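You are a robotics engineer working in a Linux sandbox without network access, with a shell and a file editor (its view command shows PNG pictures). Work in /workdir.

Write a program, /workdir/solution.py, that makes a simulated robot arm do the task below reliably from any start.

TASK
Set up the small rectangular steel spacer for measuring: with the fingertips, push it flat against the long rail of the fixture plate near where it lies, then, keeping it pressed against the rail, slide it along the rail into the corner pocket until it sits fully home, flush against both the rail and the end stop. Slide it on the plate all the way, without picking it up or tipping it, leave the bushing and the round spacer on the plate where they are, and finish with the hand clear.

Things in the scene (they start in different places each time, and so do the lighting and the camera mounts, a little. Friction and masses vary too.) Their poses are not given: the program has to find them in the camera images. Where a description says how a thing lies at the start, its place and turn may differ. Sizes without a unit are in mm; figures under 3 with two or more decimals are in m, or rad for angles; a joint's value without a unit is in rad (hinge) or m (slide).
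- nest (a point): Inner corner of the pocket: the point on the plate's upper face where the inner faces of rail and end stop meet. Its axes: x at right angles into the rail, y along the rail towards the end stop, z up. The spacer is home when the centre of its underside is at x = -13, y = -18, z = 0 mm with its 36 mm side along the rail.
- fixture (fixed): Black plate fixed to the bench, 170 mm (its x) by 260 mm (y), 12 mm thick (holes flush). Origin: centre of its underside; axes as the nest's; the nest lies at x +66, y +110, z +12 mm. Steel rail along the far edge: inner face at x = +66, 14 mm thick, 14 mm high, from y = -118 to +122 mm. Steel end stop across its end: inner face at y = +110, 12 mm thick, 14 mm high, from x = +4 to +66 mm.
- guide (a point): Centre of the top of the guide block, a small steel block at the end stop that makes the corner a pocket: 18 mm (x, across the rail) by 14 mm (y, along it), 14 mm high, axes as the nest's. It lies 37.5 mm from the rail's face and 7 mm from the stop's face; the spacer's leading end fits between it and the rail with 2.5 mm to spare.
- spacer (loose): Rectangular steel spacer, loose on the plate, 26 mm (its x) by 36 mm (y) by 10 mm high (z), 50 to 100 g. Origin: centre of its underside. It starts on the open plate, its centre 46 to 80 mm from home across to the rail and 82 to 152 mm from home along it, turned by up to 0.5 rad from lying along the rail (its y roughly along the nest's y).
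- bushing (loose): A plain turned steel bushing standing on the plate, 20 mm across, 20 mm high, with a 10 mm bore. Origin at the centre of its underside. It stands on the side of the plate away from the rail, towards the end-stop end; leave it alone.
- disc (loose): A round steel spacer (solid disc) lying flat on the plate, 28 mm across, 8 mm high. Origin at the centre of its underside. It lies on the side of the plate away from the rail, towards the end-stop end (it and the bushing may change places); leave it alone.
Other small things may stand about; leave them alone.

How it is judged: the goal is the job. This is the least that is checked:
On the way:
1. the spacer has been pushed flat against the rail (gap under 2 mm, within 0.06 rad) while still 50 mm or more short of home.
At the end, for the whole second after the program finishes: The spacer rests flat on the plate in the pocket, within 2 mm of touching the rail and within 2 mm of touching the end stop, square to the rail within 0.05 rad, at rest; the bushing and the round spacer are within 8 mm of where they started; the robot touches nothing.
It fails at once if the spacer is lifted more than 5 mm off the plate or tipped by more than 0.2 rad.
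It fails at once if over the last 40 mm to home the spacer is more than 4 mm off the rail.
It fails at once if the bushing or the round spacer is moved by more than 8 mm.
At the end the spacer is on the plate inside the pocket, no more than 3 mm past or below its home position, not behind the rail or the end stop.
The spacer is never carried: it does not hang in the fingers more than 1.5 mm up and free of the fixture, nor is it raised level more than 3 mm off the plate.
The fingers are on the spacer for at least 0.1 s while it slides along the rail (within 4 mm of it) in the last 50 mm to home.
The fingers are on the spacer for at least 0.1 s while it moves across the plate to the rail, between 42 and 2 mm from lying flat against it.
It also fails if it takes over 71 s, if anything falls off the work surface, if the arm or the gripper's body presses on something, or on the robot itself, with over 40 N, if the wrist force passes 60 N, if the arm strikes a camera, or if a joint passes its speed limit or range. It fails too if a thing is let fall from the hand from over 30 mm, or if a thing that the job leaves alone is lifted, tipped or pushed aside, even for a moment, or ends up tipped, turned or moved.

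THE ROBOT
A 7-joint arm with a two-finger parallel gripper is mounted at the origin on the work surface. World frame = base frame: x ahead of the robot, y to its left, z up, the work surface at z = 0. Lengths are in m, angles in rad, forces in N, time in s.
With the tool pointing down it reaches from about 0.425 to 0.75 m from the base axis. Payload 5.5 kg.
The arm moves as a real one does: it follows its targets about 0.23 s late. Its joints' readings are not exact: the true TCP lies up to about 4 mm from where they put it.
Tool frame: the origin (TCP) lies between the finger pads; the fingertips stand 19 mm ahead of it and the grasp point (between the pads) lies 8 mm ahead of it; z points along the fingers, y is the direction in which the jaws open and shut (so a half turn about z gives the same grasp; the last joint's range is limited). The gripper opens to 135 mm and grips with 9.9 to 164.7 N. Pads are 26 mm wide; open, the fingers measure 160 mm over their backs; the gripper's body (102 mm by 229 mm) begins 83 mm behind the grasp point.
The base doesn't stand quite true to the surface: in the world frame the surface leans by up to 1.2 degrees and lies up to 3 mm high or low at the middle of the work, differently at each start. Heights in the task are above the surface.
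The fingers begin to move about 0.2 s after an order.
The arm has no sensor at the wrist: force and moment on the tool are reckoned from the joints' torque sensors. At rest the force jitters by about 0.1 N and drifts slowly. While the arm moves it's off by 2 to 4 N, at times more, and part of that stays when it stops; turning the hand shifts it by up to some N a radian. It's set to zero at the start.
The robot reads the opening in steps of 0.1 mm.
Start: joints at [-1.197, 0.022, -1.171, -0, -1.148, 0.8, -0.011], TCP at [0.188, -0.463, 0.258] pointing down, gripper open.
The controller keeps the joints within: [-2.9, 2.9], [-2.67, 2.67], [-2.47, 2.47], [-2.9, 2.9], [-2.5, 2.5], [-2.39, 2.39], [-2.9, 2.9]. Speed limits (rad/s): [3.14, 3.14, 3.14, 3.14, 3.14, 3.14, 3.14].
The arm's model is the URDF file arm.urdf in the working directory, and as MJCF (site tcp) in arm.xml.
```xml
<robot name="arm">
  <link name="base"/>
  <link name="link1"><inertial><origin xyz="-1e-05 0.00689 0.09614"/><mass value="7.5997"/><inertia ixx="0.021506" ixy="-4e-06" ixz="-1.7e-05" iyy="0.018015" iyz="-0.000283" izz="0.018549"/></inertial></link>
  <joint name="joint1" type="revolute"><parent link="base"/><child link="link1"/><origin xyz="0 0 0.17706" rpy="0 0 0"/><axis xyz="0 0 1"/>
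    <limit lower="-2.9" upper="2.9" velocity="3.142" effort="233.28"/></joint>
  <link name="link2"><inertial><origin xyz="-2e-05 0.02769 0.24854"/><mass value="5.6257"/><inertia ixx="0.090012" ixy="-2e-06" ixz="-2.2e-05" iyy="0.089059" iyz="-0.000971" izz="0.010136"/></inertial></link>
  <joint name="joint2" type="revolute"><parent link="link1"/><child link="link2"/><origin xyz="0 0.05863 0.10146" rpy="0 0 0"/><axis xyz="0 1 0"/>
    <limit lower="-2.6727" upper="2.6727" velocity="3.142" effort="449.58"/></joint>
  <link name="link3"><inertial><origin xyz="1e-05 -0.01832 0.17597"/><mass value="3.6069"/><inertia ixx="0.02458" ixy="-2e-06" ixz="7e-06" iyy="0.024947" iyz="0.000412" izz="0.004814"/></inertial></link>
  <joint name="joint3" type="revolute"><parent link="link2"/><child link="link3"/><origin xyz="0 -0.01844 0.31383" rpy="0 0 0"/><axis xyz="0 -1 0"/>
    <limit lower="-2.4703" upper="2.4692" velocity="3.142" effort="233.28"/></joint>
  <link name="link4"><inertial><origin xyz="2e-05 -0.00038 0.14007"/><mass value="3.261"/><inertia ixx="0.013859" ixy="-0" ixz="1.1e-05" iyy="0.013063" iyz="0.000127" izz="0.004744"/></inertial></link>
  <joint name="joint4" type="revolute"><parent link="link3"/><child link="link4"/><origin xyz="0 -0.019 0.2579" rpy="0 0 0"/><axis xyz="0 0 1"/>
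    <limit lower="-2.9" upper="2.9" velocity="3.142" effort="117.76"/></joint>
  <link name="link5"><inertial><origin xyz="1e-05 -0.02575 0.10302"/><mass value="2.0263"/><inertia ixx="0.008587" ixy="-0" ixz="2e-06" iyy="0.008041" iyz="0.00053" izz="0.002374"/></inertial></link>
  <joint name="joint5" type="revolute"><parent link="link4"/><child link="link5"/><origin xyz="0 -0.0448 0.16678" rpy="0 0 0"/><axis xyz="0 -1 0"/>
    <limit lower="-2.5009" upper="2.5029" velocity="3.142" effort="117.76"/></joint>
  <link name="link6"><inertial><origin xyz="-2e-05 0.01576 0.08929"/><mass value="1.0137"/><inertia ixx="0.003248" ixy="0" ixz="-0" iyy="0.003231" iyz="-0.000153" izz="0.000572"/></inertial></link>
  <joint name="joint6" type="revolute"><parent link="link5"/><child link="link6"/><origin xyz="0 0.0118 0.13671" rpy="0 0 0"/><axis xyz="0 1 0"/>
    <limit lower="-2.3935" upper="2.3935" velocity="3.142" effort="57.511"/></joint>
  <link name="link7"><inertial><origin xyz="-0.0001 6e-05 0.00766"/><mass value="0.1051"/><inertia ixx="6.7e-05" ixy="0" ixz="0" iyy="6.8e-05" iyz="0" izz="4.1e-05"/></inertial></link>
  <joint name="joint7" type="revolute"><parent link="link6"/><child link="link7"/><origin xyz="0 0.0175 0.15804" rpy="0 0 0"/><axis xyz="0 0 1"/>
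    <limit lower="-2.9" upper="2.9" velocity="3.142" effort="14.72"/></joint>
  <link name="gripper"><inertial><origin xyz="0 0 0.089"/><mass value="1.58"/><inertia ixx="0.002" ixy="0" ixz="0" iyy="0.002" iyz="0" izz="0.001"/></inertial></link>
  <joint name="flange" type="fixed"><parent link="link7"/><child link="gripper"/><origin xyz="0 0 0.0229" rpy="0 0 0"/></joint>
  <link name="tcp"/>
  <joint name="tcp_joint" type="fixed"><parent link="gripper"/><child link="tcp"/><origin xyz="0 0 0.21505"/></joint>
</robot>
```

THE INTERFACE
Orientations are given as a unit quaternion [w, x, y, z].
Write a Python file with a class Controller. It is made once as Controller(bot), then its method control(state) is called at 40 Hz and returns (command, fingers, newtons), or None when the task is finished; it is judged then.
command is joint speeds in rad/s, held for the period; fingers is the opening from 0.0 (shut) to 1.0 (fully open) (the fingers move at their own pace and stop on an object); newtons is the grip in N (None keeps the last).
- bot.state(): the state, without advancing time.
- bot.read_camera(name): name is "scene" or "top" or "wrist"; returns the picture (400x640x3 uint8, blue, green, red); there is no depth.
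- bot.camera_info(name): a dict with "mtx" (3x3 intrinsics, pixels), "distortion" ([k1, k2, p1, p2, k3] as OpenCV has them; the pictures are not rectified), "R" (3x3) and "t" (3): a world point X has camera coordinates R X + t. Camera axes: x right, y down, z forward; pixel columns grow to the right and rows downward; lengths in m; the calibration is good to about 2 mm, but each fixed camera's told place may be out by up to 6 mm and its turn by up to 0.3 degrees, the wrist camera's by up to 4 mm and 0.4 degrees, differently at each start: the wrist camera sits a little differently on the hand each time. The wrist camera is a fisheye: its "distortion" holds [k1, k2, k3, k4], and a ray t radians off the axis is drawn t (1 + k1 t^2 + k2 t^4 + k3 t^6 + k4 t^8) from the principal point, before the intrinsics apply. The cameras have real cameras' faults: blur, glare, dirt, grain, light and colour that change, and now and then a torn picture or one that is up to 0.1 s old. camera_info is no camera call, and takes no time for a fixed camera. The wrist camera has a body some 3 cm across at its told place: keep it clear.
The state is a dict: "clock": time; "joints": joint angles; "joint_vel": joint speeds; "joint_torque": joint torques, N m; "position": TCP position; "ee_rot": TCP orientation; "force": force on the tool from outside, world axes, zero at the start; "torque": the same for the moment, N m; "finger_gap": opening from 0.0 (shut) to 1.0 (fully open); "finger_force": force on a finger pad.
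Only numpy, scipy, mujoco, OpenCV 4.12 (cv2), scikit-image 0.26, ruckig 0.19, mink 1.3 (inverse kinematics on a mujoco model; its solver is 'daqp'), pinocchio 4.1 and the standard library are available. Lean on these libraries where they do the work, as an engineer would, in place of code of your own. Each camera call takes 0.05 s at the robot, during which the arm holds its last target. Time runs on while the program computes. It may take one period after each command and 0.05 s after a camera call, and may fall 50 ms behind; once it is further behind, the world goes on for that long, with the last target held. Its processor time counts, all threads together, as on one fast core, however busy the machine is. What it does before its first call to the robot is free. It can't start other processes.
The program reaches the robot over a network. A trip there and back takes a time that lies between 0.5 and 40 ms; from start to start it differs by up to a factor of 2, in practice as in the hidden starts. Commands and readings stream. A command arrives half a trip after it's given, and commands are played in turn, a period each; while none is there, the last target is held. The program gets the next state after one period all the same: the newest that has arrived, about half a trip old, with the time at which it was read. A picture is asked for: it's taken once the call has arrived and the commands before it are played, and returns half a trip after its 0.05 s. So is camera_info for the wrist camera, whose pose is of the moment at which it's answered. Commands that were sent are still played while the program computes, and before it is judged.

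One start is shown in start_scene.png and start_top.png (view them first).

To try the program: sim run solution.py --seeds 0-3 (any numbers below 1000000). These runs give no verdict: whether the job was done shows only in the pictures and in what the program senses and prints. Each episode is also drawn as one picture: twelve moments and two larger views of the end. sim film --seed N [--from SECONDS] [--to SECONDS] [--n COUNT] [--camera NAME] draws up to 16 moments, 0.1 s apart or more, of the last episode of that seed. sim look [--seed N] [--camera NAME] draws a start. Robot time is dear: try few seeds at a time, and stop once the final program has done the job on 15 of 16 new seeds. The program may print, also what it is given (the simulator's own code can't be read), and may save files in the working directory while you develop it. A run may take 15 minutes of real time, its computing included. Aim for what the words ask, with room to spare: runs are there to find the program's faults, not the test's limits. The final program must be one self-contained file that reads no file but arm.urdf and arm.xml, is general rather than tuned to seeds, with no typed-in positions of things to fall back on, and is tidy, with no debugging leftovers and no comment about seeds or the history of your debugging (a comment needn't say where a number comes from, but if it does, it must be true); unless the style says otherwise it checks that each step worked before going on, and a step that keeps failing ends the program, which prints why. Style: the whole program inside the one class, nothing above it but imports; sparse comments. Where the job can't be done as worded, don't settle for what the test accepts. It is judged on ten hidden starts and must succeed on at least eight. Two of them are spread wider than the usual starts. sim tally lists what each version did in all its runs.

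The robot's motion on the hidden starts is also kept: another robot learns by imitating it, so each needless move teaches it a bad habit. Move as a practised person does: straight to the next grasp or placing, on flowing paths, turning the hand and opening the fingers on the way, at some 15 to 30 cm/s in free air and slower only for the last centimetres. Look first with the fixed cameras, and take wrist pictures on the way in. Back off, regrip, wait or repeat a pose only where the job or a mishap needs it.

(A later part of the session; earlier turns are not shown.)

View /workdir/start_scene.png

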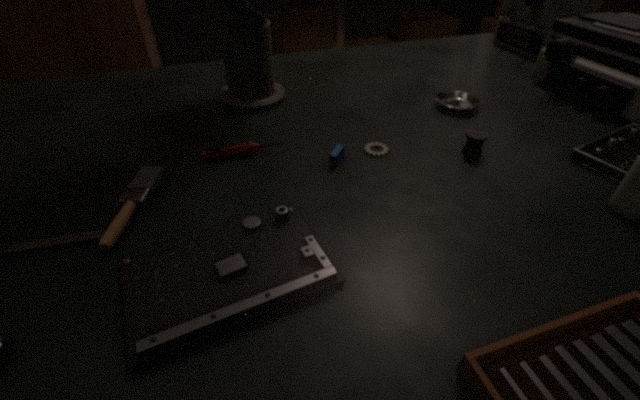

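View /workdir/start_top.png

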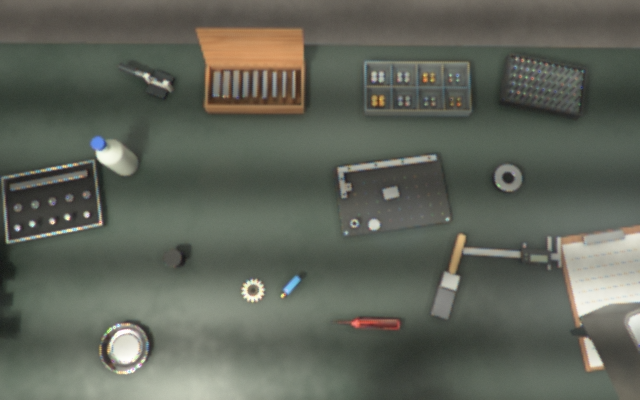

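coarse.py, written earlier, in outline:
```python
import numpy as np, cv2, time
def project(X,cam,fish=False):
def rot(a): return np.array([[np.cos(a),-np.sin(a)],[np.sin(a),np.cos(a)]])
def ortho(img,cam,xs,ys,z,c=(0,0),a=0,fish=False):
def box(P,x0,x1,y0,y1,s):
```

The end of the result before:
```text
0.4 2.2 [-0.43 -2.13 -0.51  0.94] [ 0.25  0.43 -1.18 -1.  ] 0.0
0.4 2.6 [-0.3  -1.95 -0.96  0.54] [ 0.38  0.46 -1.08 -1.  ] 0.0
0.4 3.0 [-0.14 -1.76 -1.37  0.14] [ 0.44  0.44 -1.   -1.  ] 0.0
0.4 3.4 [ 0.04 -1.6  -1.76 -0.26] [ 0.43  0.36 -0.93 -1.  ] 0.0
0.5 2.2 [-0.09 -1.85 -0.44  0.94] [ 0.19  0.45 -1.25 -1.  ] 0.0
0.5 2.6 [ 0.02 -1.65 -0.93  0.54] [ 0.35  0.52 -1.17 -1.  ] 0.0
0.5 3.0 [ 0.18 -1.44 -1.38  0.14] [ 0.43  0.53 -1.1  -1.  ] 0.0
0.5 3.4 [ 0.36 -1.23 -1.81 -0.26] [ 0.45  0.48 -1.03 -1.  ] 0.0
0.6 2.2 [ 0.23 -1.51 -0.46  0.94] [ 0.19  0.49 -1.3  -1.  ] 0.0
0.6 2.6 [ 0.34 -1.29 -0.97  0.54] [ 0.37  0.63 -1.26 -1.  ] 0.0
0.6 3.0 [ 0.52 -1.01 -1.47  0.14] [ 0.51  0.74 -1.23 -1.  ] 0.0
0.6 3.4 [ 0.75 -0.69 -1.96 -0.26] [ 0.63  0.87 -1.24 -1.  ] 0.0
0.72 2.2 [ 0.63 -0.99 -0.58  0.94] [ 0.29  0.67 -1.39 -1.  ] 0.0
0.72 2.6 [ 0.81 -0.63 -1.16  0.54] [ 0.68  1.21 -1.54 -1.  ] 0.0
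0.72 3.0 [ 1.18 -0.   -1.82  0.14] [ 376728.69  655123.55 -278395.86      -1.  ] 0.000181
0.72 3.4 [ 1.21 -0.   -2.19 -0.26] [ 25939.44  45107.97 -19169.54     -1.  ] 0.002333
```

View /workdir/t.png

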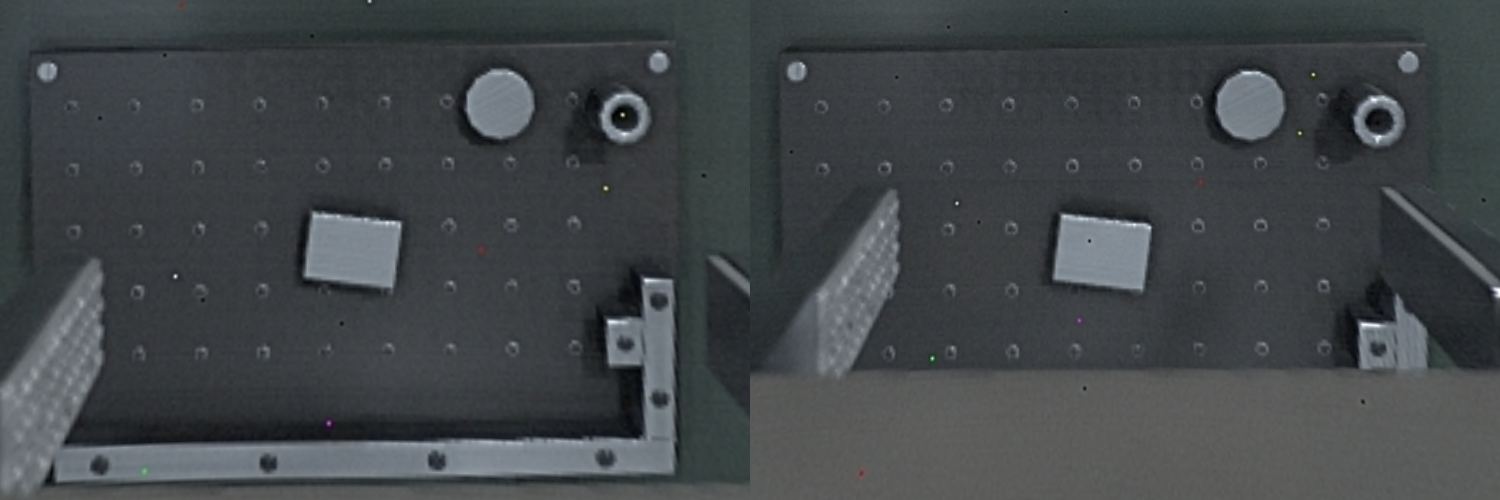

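```bash
cd /workdir; (cat base.py; cat <<'E'
from scipy.interpolate import CubicHermiteSpline
class Controller(Base):
    NAME='3'
    def herm(s,x,v0,v1,T):
        n=round(T/.025); c=CubicHermiteSpline([0,n*.025],[s.x,x],[v0,v1])
        for i in range(1,n+1): s.x=c(i*.025); yield
    def run(s):
        top=s.bot.read_camera('top'); ti=s.bot.camera_info('top')
        f,sp=find([top],ti); s.extra=dict(f=f,sp=sp,top=top,ti=ti)
        W=lambda x,y,z,a:np.r_[np.array(f[1:3])+rot(f[3])@[x,y],z+.031,a+f[3]+np.pi]
        x,y=np.array(sp[1:3])+rot(sp[3])@[-.034,0]; a=sp[3]
        v=np.array([0,0,-.1,0]); s.gap=3/135
        K=W(x,y,.14,a)
        yield from s.herm(K,0*v,v,np.linalg.norm(K[:3]-s.x[:3])/.21); s.pic()
        yield from s.herm(W(x,y,.09,a),v,v,.5); s.pic()
        yield from s.herm(W(x,y,.05,a),v,v,.4); s.pic()
        yield from s.herm(W(x,y,.04,a),v,0*v,.2); yield from s.wait(.7); s.pic()
E
) > exp3.py; sim run exp3.py --seeds 20-29 | grep -v drawn; cat > v3.py <<'E'
import pickle,glob,cv2,numpy as np
from coarse import *
rows=[]
for fn in sorted(glob.glob('data/e3_*')):
    L,P,X=pickle.load(open(fn,'rb')); f=X['f']; print(np.round(f,2),np.round(X['sp'],3))
    rows.append(np.hstack([ortho(p[0],p[1],np.arange(-.1,.06,.0007),np.arange(-.15,.15,.0007),.012,f[1:3],f[3],True) for p in P]))
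cv2.imwrite('t.png',np.vstack(rows))
E
python3 v3.py
```

View /workdir/t.png

```text
seed 20: ran (5.68 s)
  peaks (forces smoothed over 0.04 s; joint_speed as a share of its limit): {'wrist_N': 1.1, 'joint_speed': 0.24}
seed 21: ran (5.57 s)
  peaks (forces smoothed over 0.04 s; joint_speed as a share of its limit): {'wrist_N': 1.32, 'joint_speed': 0.23}
seed 22: ran (5.99 s)
  peaks (forces smoothed over 0.04 s; joint_speed as a share of its limit): {'wrist_N': 1.09, 'joint_speed': 0.21}
seed 23: ran (6.62 s, 0.05 s of it while the program computed)
  peaks (forces smoothed over 0.04 s; joint_speed as a share of its limit): {'wrist_N': 1.08, 'joint_speed': 0.28}
seed 24: ran (6.06 s)
  peaks (forces smoothed over 0.04 s; joint_speed as a share of its limit): {'wrist_N': 1.08, 'joint_speed': 0.21}
seed 25: ran (5.39 s)
  peaks (forces smoothed over 0.04 s; joint_speed as a share of its limit): {'wrist_N': 1.13, 'joint_speed': 0.21}
seed 26: ran (5.18 s)
  peaks (forces smoothed over 0.04 s; joint_speed as a share of its limit): {'wrist_N': 0.98, 'joint_speed': 0.22}
seed 27: ran (5.93 s)
  peaks (forces smoothed over 0.04 s; joint_speed as a share of its limit): {'wrist_N': 1.1, 'joint_speed': 0.2}
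seed 28: ran (6.47 s)
  peaks (forces smoothed over 0.04 s; joint_speed as a share of its limit): {'wrist_N': 1.13, 'joint_speed': 0.28}
seed 29: ran (5.98 s)
  peaks (forces smoothed over 0.04 s; joint_speed as a share of its limit): {'wrist_N': 1.15, 'joint_speed': 0.2}
10 run
[ 0.71  0.46 -0.16  0.12  0.44] [ 0.961 -0.001 -0.021 -0.3  ]
[ 0.67  0.47 -0.04  0.24  0.39] [ 0.947 -0.003 -0.023  0.3  ]
[ 0.65  0.48  0.14 -0.24  0.31] [ 0.955 -0.003  0.001 -0.3  ]
[ 0.68  0.5  -0.01  0.2   0.34] [ 0.934 -0.025 -0.029  0.2  ]
[ 0.67  0.51  0.17 -0.28  0.36] [ 0.947 -0.027 -0.039  0.45 ]
[ 0.61  0.56 -0.13 -0.08  0.38] [ 0.956 -0.027 -0.045  0.3  ]
[ 0.61  0.6  -0.02 -0.16  0.32] [ 0.952  0.001 -0.023  0.4  ]
[ 0.58  0.64 -0.08 -0.12  0.35] [ 0.952 -0.017 -0.005  0.2  ]
[ 0.58  0.64 -0.11 -0.16  0.35] [0.951 0.005 0.001 0.15 ]
[ 0.52  0.65 -0.1   0.12  0.39] [ 0.917 -0.019  0.003  0.2  ]
```

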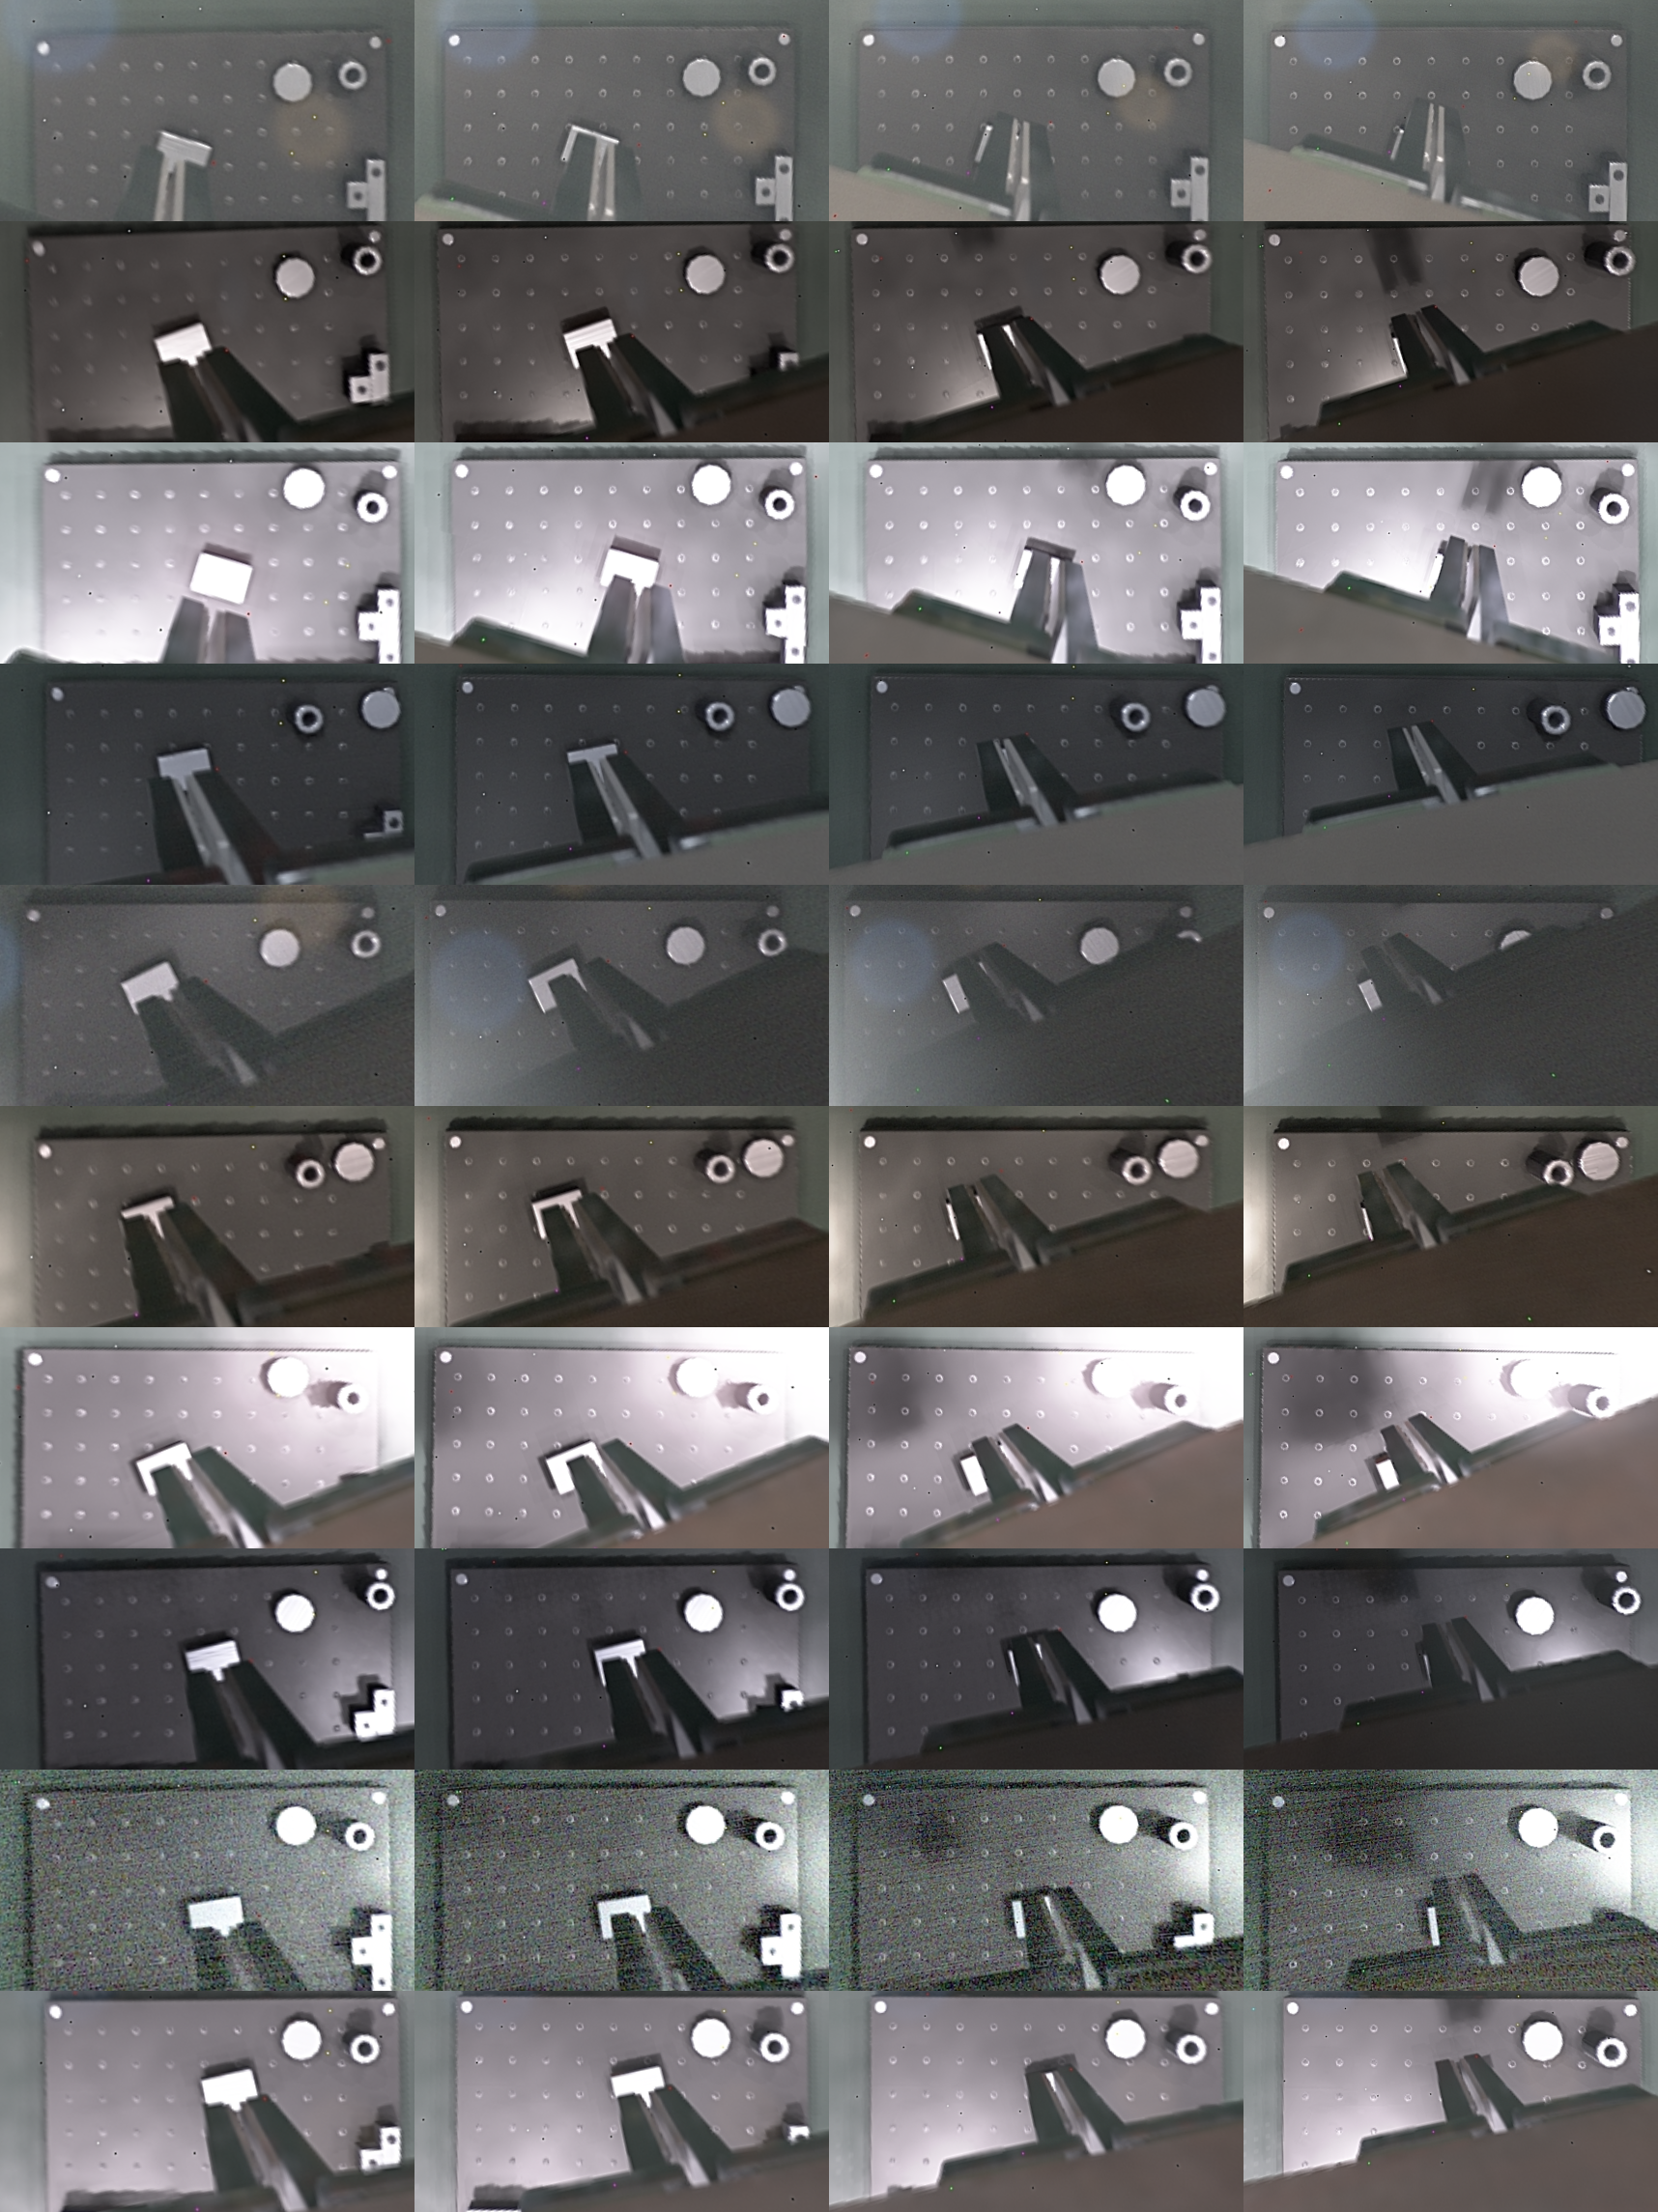

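```bash
cd /workdir; cat > fit.py <<'E'
import pickle,glob,cv2,numpy as np,time
from scipy.optimize import least_squares
from scipy.spatial.transform import Rotation as Ro
from coarse import project
np.set_printoptions(precision=2,suppress=True,linewidth=200)
def W(pose,P): return P@Ro.from_euler('xyz',pose[3:]).as_matrix().T+pose[:3]
def ortho(g,cam,pose,xs,ys,z):
    G=np.stack(np.meshgrid(xs,ys,[z],indexing='ij'),-1)[:,:,0]
    return cv2.remap(g,project(W(pose,G),cam,len(cam['distortion'])==4).astype(np.float32),None,cv2.INTER_CUBIC,borderMode=cv2.BORDER_REPLICATE)
if __name__=='__main__':
    L,P,X=pickle.load(open(glob.glob('data/e1_*')[0],'rb')); f=X['f']
    H=np.array([[x,y,0] for x in -.0625+.025*np.arange(5) for y in -.1125+.025*np.arange(9)])
    im,cam=P[1][:2]; g=cv2.cvtColor(im,6).astype(np.float32)
    pose=np.array([f[1]+.004,f[2]-.008,.012,0,0,f[3]+.012])
    s=.0005;u=np.arange(-8,9)*s; r=np.hypot(*np.meshgrid(u,u)); T=np.exp(-((r-.002)/.0009)**2).astype(np.float32)
    for it in range(3):
        obs=[];PP=[]
        for h in H:
            k=np.arange(-16,17)*s; o=ortho(g,cam,pose,h[0]+k,h[1]+k,0); R=cv2.resize(cv2.matchTemplate(o,T,cv2.TM_CCOEFF_NORMED),None,fx=5,fy=5,interpolation=cv2.INTER_CUBIC)
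            _,m,_,(j,i)=cv2.minMaxLoc(R)
            if m>.45: PP.append(h);obs.append(project(W(pose,h+[(i-42)*s/5,(j-42)*s/5,0]),cam,True))
        PP=np.array(PP); sol=least_squares(lambda p:(project(W(p,PP),cam,True)-obs).ravel(),pose,loss='cauchy',f_scale=.4); pose=sol.x
        print(len(PP),pose*1e3,np.median(abs(sol.fun)))
    out=[]
    for z in (0.,.014):
        o=ortho(im,cam,pose,np.arange(-.09,.09,.0002),np.arange(-.135,.135,.0002),z)
        o=cv2.convertScaleAbs(o,alpha=1.6)
        px=lambda x,y:(round((y+135)*5),round((x+90)*5))
        for b in ([(-85,85,-130,130)] if z==0 else [(66,80,-118,122),(4,66,110,122),(19.5,37.5,96,110)]): cv2.rectangle(o,px(b[0],b[2]),px(b[1],b[3]),(0,0,255))
        out.append(o)
    cv2.imwrite('t.png',np.vstack(out))
E
python3 fit.py
```

View /workdir/t.png

```text
42 [531.11 -80.14  11.53   0.82  16.94 -24.97] 0.08350621140044723
42 [531.1  -80.13  11.48   0.66  17.76 -24.79] 0.10993685750219129
42 [531.09 -80.13  11.5    0.49  16.71 -24.75] 0.1413604718505752
```

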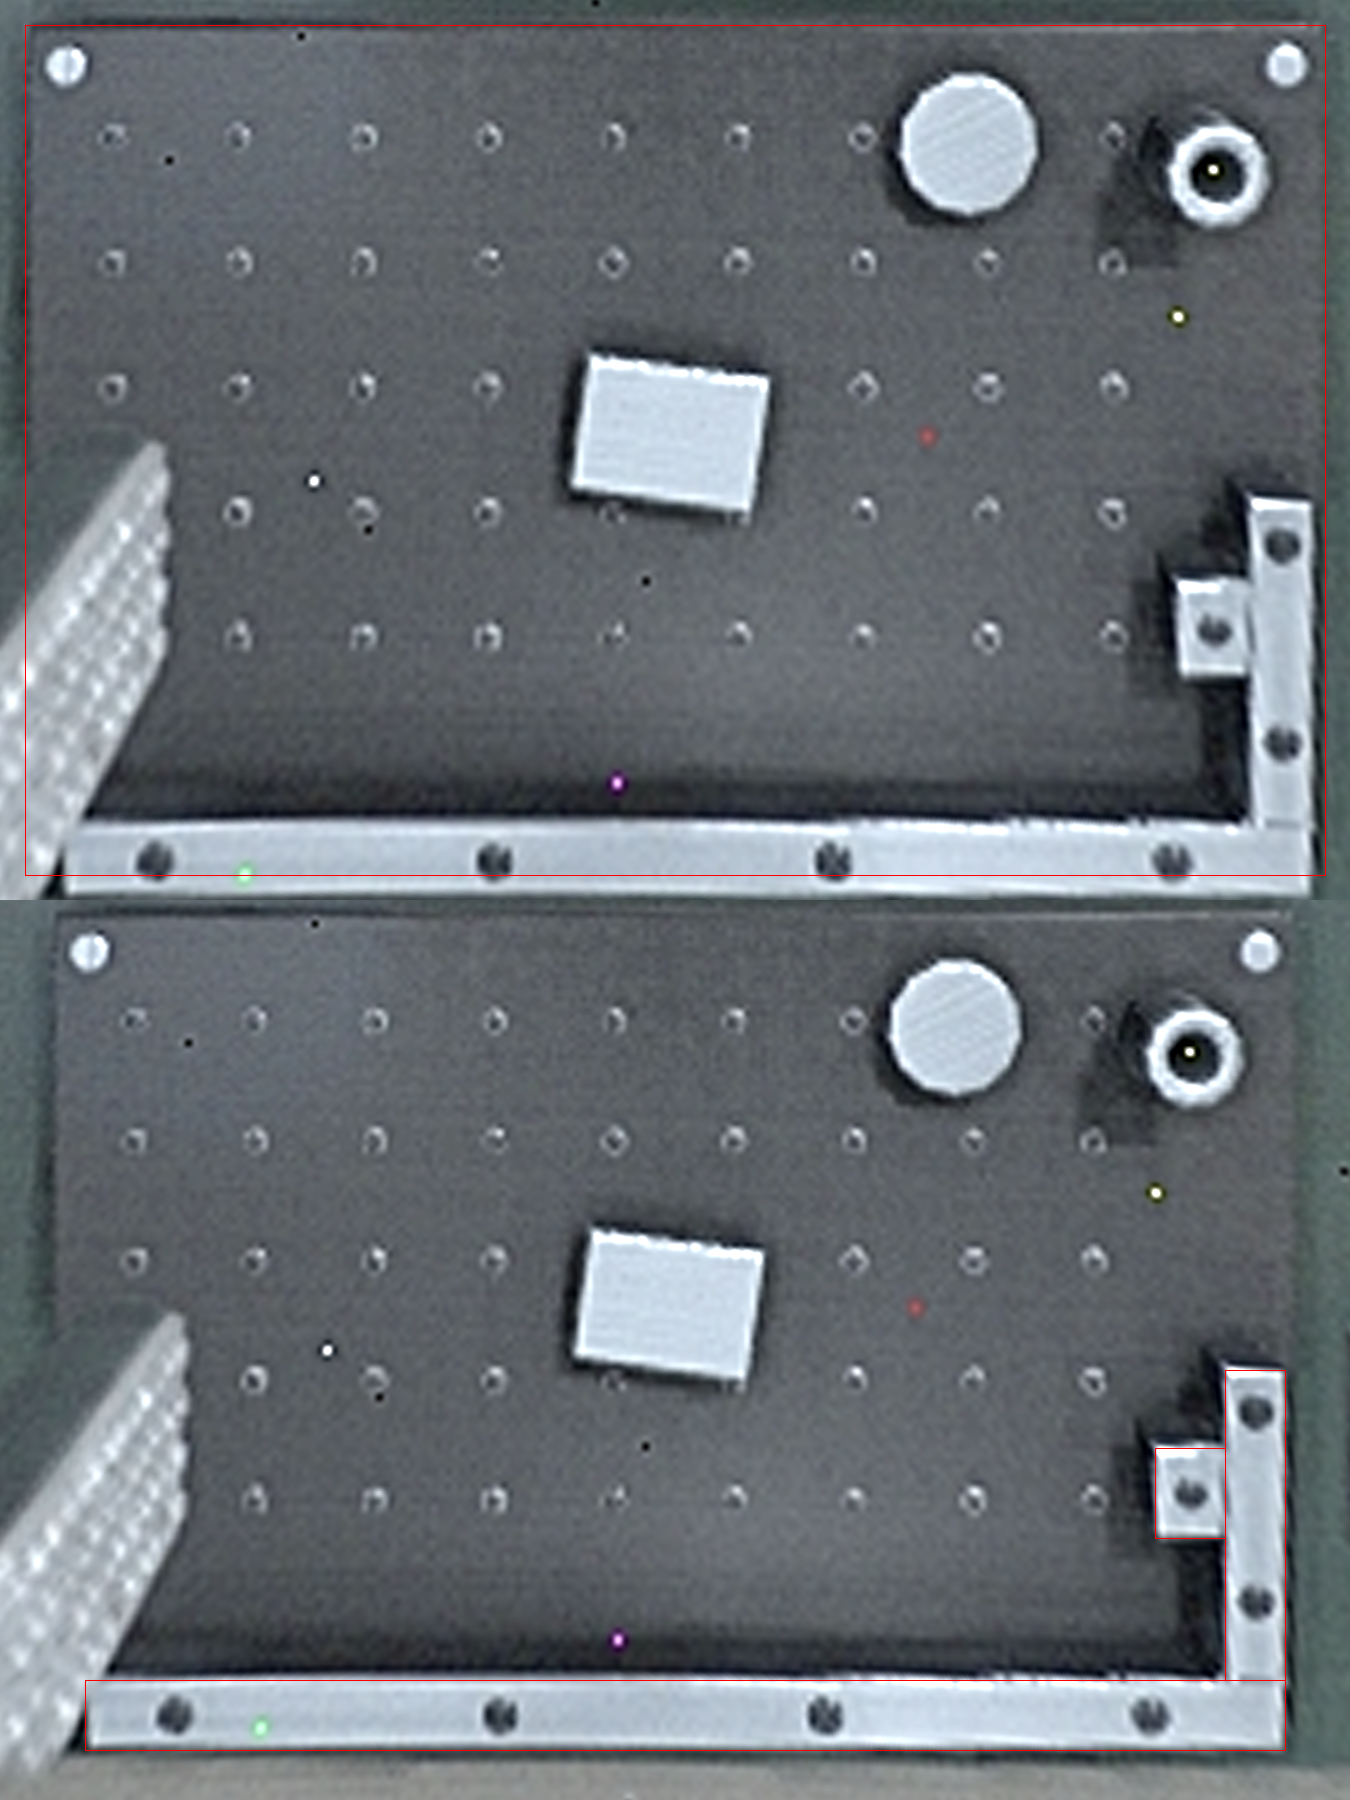

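```bash
cd /workdir; cat > solution.py <<'E'
from collections import deque

import cv2
import mujoco
import numpy as np
from scipy.interpolate import CubicSpline
from scipy.optimize import least_squares
from scipy.spatial.transform import Rotation


class Controller:
    """Pushes the spacer to the rail, then cradles its outer corner and slides it home.

    The plate frame has the fixture's axes and its origin in the middle of the plate's upper face.
    A hand pose is (x, y, z, heading): the point between the fingertips and the way it pushes.
    """

    class Failure(Exception):
        pass

    DT = 0.025
    TIP = 0.019
    PAD_HALF = 0.013
    FINGER = 0.0125
    FULL_GAP = 0.135

    RAIL_X, STOP_Y, RAIL_TOP = 0.066, 0.110, 0.014
    HALF = np.array([0.013, 0.018])
    HOME = np.array([RAIL_X, STOP_Y]) - HALF
    # Marks on the fixture, measured in wrist pictures.
    HOLES = [(x, y, 0) for x in np.linspace(-0.0625, 0.0375, 5) for y in np.linspace(-0.1125, 0.0875, 9)]
    SCREWS = [(-0.077, -0.122, 0), (-0.077, 0.122, 0)]
    BOLTS = [(0.073, y, 0.014) for y in (-0.1, -0.035, 0.03, 0.095)] + [
        (0.012, 0.116, 0.014), (0.05, 0.116, 0.014), (0.0285, 0.103, 0.014)]

    # ---- Geometry ----

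    @staticmethod
    def turn(angle):
        c, s = np.cos(angle), np.sin(angle)
        return np.array([[c, -s], [s, c]])

    @staticmethod
    def axes(plate):
        return Rotation.from_euler("xyz", plate[3:]).as_matrix()

    def project(self, camera, plate, points):
        rotation = camera["R"] @ self.axes(plate)
        seen = points.reshape(-1, 3) @ rotation.T + (camera["R"] @ plate[:3] + camera["t"])
        x, y = seen[:, 0] / seen[:, 2], seen[:, 1] / seen[:, 2]
        k, r2 = camera["distortion"], x * x + y * y + 1e-12
        if len(k) == 4:
            r = np.sqrt(r2)
            t = np.arctan(r)
            scale = t / r * np.polyval([*k[::-1], 1], t * t)
        else:
            scale = np.polyval([k[4], k[1], k[0], 1], r2)
        m = camera["mtx"]
        pixels = np.c_[m[0, 0] * x * scale + m[0, 2], m[1, 1] * y * scale + m[1, 2]]
        return pixels.reshape(*points.shape[:-1], 2)

    # ---- Vision ----

    @staticmethod
    def grid(reach, step):
        nx, ny = np.round(np.broadcast_to(reach, 2) / step).astype(int)
        return np.moveaxis(np.mgrid[-nx:nx + 1, -ny:ny + 1, 0:1][..., 0], 0, -1) * step

    @staticmethod
    def box(points, x0, x1, y0, y1, blur):
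        x, y = points[..., 0], points[..., 1]
        inside = np.minimum(np.minimum(x - x0, x1 - x), np.minimum(y - y0, y1 - y))
        return np.clip(inside / blur + 0.5, 0, 1)

    @staticmethod
    def band(points, inner, outer, blur):
        r = np.hypot(points[..., 0], points[..., 1])
        return np.clip(np.minimum(r - inner, outer - r) / blur + 0.5, 0, 1)

    def fixture_shape(self, p, blur):
        steel = (self.box(p, 0.066, 0.08, -0.118, 0.122, blur) + self.box(p, 0.004, 0.066, 0.11, 0.122, blur)
                 + self.box(p, 0.0195, 0.0375, 0.096, 0.11, blur))
        return steel - 0.25 * self.box(p, -0.085, 0.085, -0.13, 0.13, blur)

    def spacer_shape(self, p, blur):
        return self.box(p, -self.HALF[0], self.HALF[0], -self.HALF[1], self.HALF[1], blur)

    def photograph(self, name):
        picture = self.bot.read_camera(name)
        return self.brightness(picture), self.bot.camera_info(name)

    @staticmethod
    def brightness(picture):
        return cv2.log(cv2.cvtColor(picture, cv2.COLOR_BGR2GRAY).astype(np.float32) + 8)

    def sample(self, view, plate, points):
        pixels = self.project(view[1], plate, points).astype(np.float32)
        values = cv2.remap(view[0], pixels.reshape(-1, points.shape[-2], 2), None, cv2.INTER_LINEAR,
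                           borderMode=cv2.BORDER_REPLICATE)
        return values.reshape(points.shape[:-1])

    @staticmethod
    def peak(scores):
        """Best score and its offset from the middle of the map, in fractions of a cell."""
        _, best, _, (j, i) = cv2.minMaxLoc(scores)
        offset = np.array([i, j]) - (np.array(scores.shape) - 1) / 2
        for axis, (line, n) in enumerate(((scores[:, j], i), (scores[i], j))):
            if 0 < n < len(line) - 1:
                offset[axis] += 0.5 * (line[n + 1] - line[n - 1]) / (2 * best - line[n - 1] - line[n + 1] + 1e-9)
        return best, offset

    def search(self, view, plate, shape, size, centre, reach, angles, step, flatten=False):
        """Score and (x, y, turn) of the best match of a flat shape within reach of centre."""
        def prepared(image):
            image = image.astype(np.float32)
            return image - cv2.GaussianBlur(image, (0, 0), 0.016 / step) if flatten else image

        image = prepared(self.sample(view, plate, self.grid(np.add(reach, size), step) + centre))
        cells = self.grid(size, step)[..., :2]
        results = []
        for angle in angles:
            template = prepared(shape(cells @ self.turn(angle), max(step, 0.0015)))
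            score, offset = self.peak(cv2.matchTemplate(image, template, cv2.TM_CCOEFF_NORMED))
            results.append((score, np.r_[centre[:2] + offset * step, angle]))
        return max(results, key=lambda result: result[0])

    def find_fixture(self, view):
        world = np.zeros(6)
        soft = cv2.GaussianBlur(view[0], (0, 0), 0.8), view[1]
        _, found = self.search(soft, world, self.fixture_shape, 0.16, np.array([0.575, 0, 0.026]), (0.24, 0.4),
                               np.arange(-0.8, 0.81, 0.04), 0.004, flatten=True)
        score, found = self.search(soft, world, self.fixture_shape, 0.16, np.r_[found[:2], 0.026], 0.008,
                                   found[2] + np.linspace(-0.04, 0.04, 9), 0.002, flatten=True)
        return np.array([*found[:2], 0.012, 0, 0, found[2]]) if score > 0.42 else None

    def find_spacer(self, view, plate, centre, reach):
        _, found = self.search(view, plate, self.spacer_shape, 0.026, np.r_[centre, 0.01], reach,
                               np.arange(-0.9, 0.91, 0.1), 0.002)
        score, found = self.search(view, plate, self.spacer_shape, 0.025, np.r_[found[:2], 0.01], 0.004,
                                   found[2] + np.linspace(-0.09, 0.09, 13), 0.001)
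        return found if score > 0.6 else None

    def find_bystanders(self, view, plate):
        """(x, y, radius) of the round spacer and the bushing, as far as they are seen."""
        things = []
        for inner, outer, height in ((-1, 0.014, 0.008), (0.005, 0.01, 0.02)):
            score, found = self.search(view, plate, lambda p, blur: self.band(p, inner, outer, blur), outer + 0.004,
                                       np.array([-0.055, 0.075, height]), (0.03, 0.055), [0], 0.001)
            if score > 0.5:
                things.append(np.r_[found[:2], outer])
        return things

    def match_marks(self, view, plate, reach, step):
        maps = []
        for marks, size, inner, outer, sign in ((self.HOLES, 0.004, 0.0012, 0.0028, 1),
                                                (self.SCREWS, 0.006, -1, 0.004, 1),
                                                (self.BOLTS, 0.005, -1, 0.0035, -1)):
            template = np.float32(sign * self.band(self.grid(size, step), inner, outer, 0.0015))
            patches = self.sample(view, plate, np.array(marks)[:, None, None] + self.grid(reach + size, step))
            maps += [cv2.matchTemplate(patch, template, cv2.TM_CCOEFF_NORMED) for patch in patches]
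        return maps

    def fit_plate(self, view, plate):
        """Full pose of the plate from its holes, screws and bolts in a wrist picture."""
        marks = np.array(self.HOLES + self.SCREWS + self.BOLTS)
        is_hole = np.arange(len(marks)) < len(self.HOLES)
        votes = sum((0.3 if hole else 1) * cv2.dilate(scores.clip(0) ** 2, np.ones((5, 5)))
                    for hole, scores in zip(is_hole, self.match_marks(view, plate, 0.024, 0.001)))
        shift = self.peak(cv2.GaussianBlur(votes, (0, 0), 1.5))[1] * 0.001
        plate = np.r_[plate[:3] + self.axes(plate)[:, :2] @ shift, plate[3:]]
        for reach in (0.005, 0.002):
            scores, offsets = map(np.array, zip(*map(self.peak, self.match_marks(view, plate, reach, 0.0005))))
            seen = scores > np.where(is_hole, 0.35, 0.6)
            if seen.sum() < 10:
                return None
            pixels = self.project(view[1], plate, marks + np.c_[offsets * 0.0005, 0 * scores])[seen]

            def misfit(pose):
                errors = (self.project(view[1], pose, marks[seen]) - pixels) * scores[seen, None]
                return np.r_[errors.ravel(), 12 * pose[3:5]]

            plate = least_squares(misfit, plate, loss="cauchy", f_scale=0.3, x_scale=[1, 1, 1, 10, 10, 10],
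                                  ftol=1e-3, max_nfev=15).x
        agree = np.linalg.norm(self.project(view[1], plate, marks[seen]) - pixels, axis=1) < 0.8
        self.dbg = (seen.sum(), agree.sum(), (agree & ~is_hole[seen]).sum())
        return plate if agree.sum() >= max(10, 0.6 * seen.sum()) and (agree & ~is_hole[seen]).any() else None
E
cat > tv.py <<'E'
import pickle,glob,time,numpy as np,cv2
cv2.setNumThreads(1)
from solution import Controller
np.set_printoptions(precision=1,suppress=True,linewidth=200,formatter={'float':lambda v:'%7.1f'%v})
c=Controller.__new__(Controller)
for fn in sorted(glob.glob('data/e3_*')):
    L,P,X=pickle.load(open(fn,'rb'))
    v=(c.brightness(X['top']),X['ti']); t=time.process_time(); pl=c.find_fixture(v); sp=c.find_spacer(v,pl,(-.005,-.025),(.04,.065)); by=c.find_bystanders(v,pl)
    print(pl*1e3,sp*1e3,np.ravel(by)*1e3,'%.3f'%(time.process_time()-t))
    for p in P:
        v=(c.brightness(p[0]),p[1]); t=time.process_time(); r=c.fit_plate(v,pl); print('  ',None if r is None else r*1e3,*c.dbg,'%.3f'%(time.process_time()-t))
E
OMP_NUM_THREADS=1 python3 tv.py
```

```text
[  462.2  -156.5    12.0     0.0     0.0   130.0] [    0.4   -21.6  -330.0] [  -50.3    59.2    14.0   -57.2    99.0    10.0] 0.072
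   [  474.1  -152.0     6.7    -0.7     4.3   136.3] 46 42 7 0.043
   [  470.8  -156.7     5.5    -2.4    -0.2   122.5] 43 41 6 0.039
   [  470.6  -156.8     6.7    -3.7    -0.3   121.9] 41 36 5 0.041
   [  470.6  -156.9    11.4    -2.8     3.9   121.8] 40 34 5 0.039
[  472.8   -42.0    12.0     0.0     0.0   250.0] [   -2.8   -20.5   315.0] [  -51.0    60.4    14.0   -63.6   105.5    10.0] 0.064
   [  464.0   -39.8     9.6    -0.5    24.9   275.5] 41 33 4 0.038
   [  461.1   -45.9    10.8     6.0    19.3   253.5] 38 34 3 0.039
   [  461.3   -46.3    11.0     6.8    15.9   253.2] 37 30 2 0.040
   [  461.3   -46.6    15.8     5.2    21.0   252.8] 31 27 2 0.041
[  486.0   136.9    12.0     0.0     0.0  -230.0] [   -4.9     0.1  -285.0] [  -66.5    59.0    14.0   -54.9   104.0    10.0] 0.062
   [  486.0   146.5    12.5    -4.4   -10.6  -230.1] 40 35 6 0.035
   [  482.3   142.4     9.7    -1.6    11.1  -233.5] 39 35 5 0.037
   [  482.3   142.3    11.0    -7.9   -11.9  -234.7] 40 34 5 0.036
   [  482.3   142.2    15.8    -5.7    -8.5  -234.8] 38 32 4 0.037
[  494.1    -6.6    12.0     0.0     0.0   190.0] [  -24.0   -30.9   215.0] [  -68.4   111.4    14.0   -64.1    53.9    10.0] 0.063
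   [  492.1     4.1     9.0    -6.8     3.9   201.4] 40 37 2 0.036
   [  490.3    -0.2     8.6   -11.0    -8.7   187.5] 36 32 1 0.036
   [  490.2    -0.4     8.8   -11.4   -12.0   187.1] 35 25 1 0.036
   [  490.2    -0.6    13.7   -11.3   -11.8   186.0] 27 20 1 0.035
[  506.8   171.6    12.0     0.0     0.0  -280.0] [  -25.5   -38.7   455.0] [  -53.8    53.4    14.0   -58.9   107.3    10.0] 0.062
   [  505.6   168.4     8.7     0.1    -2.6  -276.1] 31 23 2 0.037
   [  502.0   163.4     6.5     7.9     1.5  -280.9] 30 25 2 0.040
   [  502.3   163.1     6.4     8.3    -1.3  -282.1] 24 22 2 0.040
   [  502.4   163.0    11.5     0.5     9.7  -282.7] 21 18 2 0.034
[  562.4  -126.6    12.0     0.0     0.0   -70.0] [  -25.8   -46.2   285.0] [  -63.6    99.2    14.0   -59.3    61.8    10.0] 0.062
   [  571.3  -123.1     8.6   -12.5    29.1   -61.7] 37 30 2 0.035
   [  566.9  -126.9     7.2    -5.0    14.3   -77.5] 33 27 2 0.037
   [  567.0  -127.1     7.5    -8.3    17.3   -78.6] 27 21 2 0.036
   None 25 14 2 0.036
[  605.1   -14.0    12.0     0.0     0.0  -180.0] [    0.1   -24.5   400.0] [  -66.6    61.0    14.0   -53.5   101.2    10.0] 0.063
   [  604.7   -20.3     6.7    17.6    -3.7  -166.3] 38 30 2 0.037
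   [  603.8   -24.5     5.8    24.4   -10.5  -176.6] 30 28 2 0.038
   [  604.0   -24.7     6.7    21.1    -4.6  -177.4] 31 24 1 0.038
   [  604.1   -24.8    11.6    21.8    -1.9  -178.1] 26 21 1 0.036
[  636.5   -76.9    12.0     0.0     0.0  -110.0] [  -17.0    -4.2   215.0] [  -51.2    55.9    14.0   -64.9   111.8    10.0] 0.062
   [  636.9   -66.3     2.8     0.8    16.5   -95.7] 35 30 3 0.036
   [  635.3   -70.9     3.4     3.8     5.1  -105.4] 35 31 2 0.037
   [  635.6   -71.2     3.3     6.3     1.3  -106.2] 33 25 2 0.039
   [  635.7   -71.5     8.1    -0.8    15.9  -107.7] 29 20 2 0.037
[  635.9  -112.5    12.0     0.0     0.0  -150.0] [    4.9     2.2   145.0] [  -59.0    59.4    14.0   -53.0   100.1    10.0] 0.063
   [  635.8  -107.8    12.1   -16.4     2.7  -145.1] 44 32 7 0.036
   [  634.2  -111.4    10.9   -16.6    -2.8  -153.4] 44 37 5 0.037
   [  634.3  -111.6     7.9   -16.0     0.1  -153.7] 39 34 3 0.037
   [  634.5  -111.8    16.6   -18.3     2.8  -155.0] 30 28 2 0.038
[  648.9  -101.8    12.0     0.0     0.0   120.0] [  -20.2     4.8   230.0] [  -56.6    56.4    14.0   -52.7    96.1    10.0] 0.063
   [  638.3   -89.8     8.4    13.8   -11.5   130.8] 37 25 3 0.036
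   [  636.9   -94.2     6.9    19.1   -18.3   118.7] 31 26 2 0.038
   [  637.1   -94.6     8.4    19.9   -23.1   117.9] 30 22 2 0.038
   [  637.2   -95.0    12.5    18.2    -8.9   116.8] 27 19 2 0.036
```

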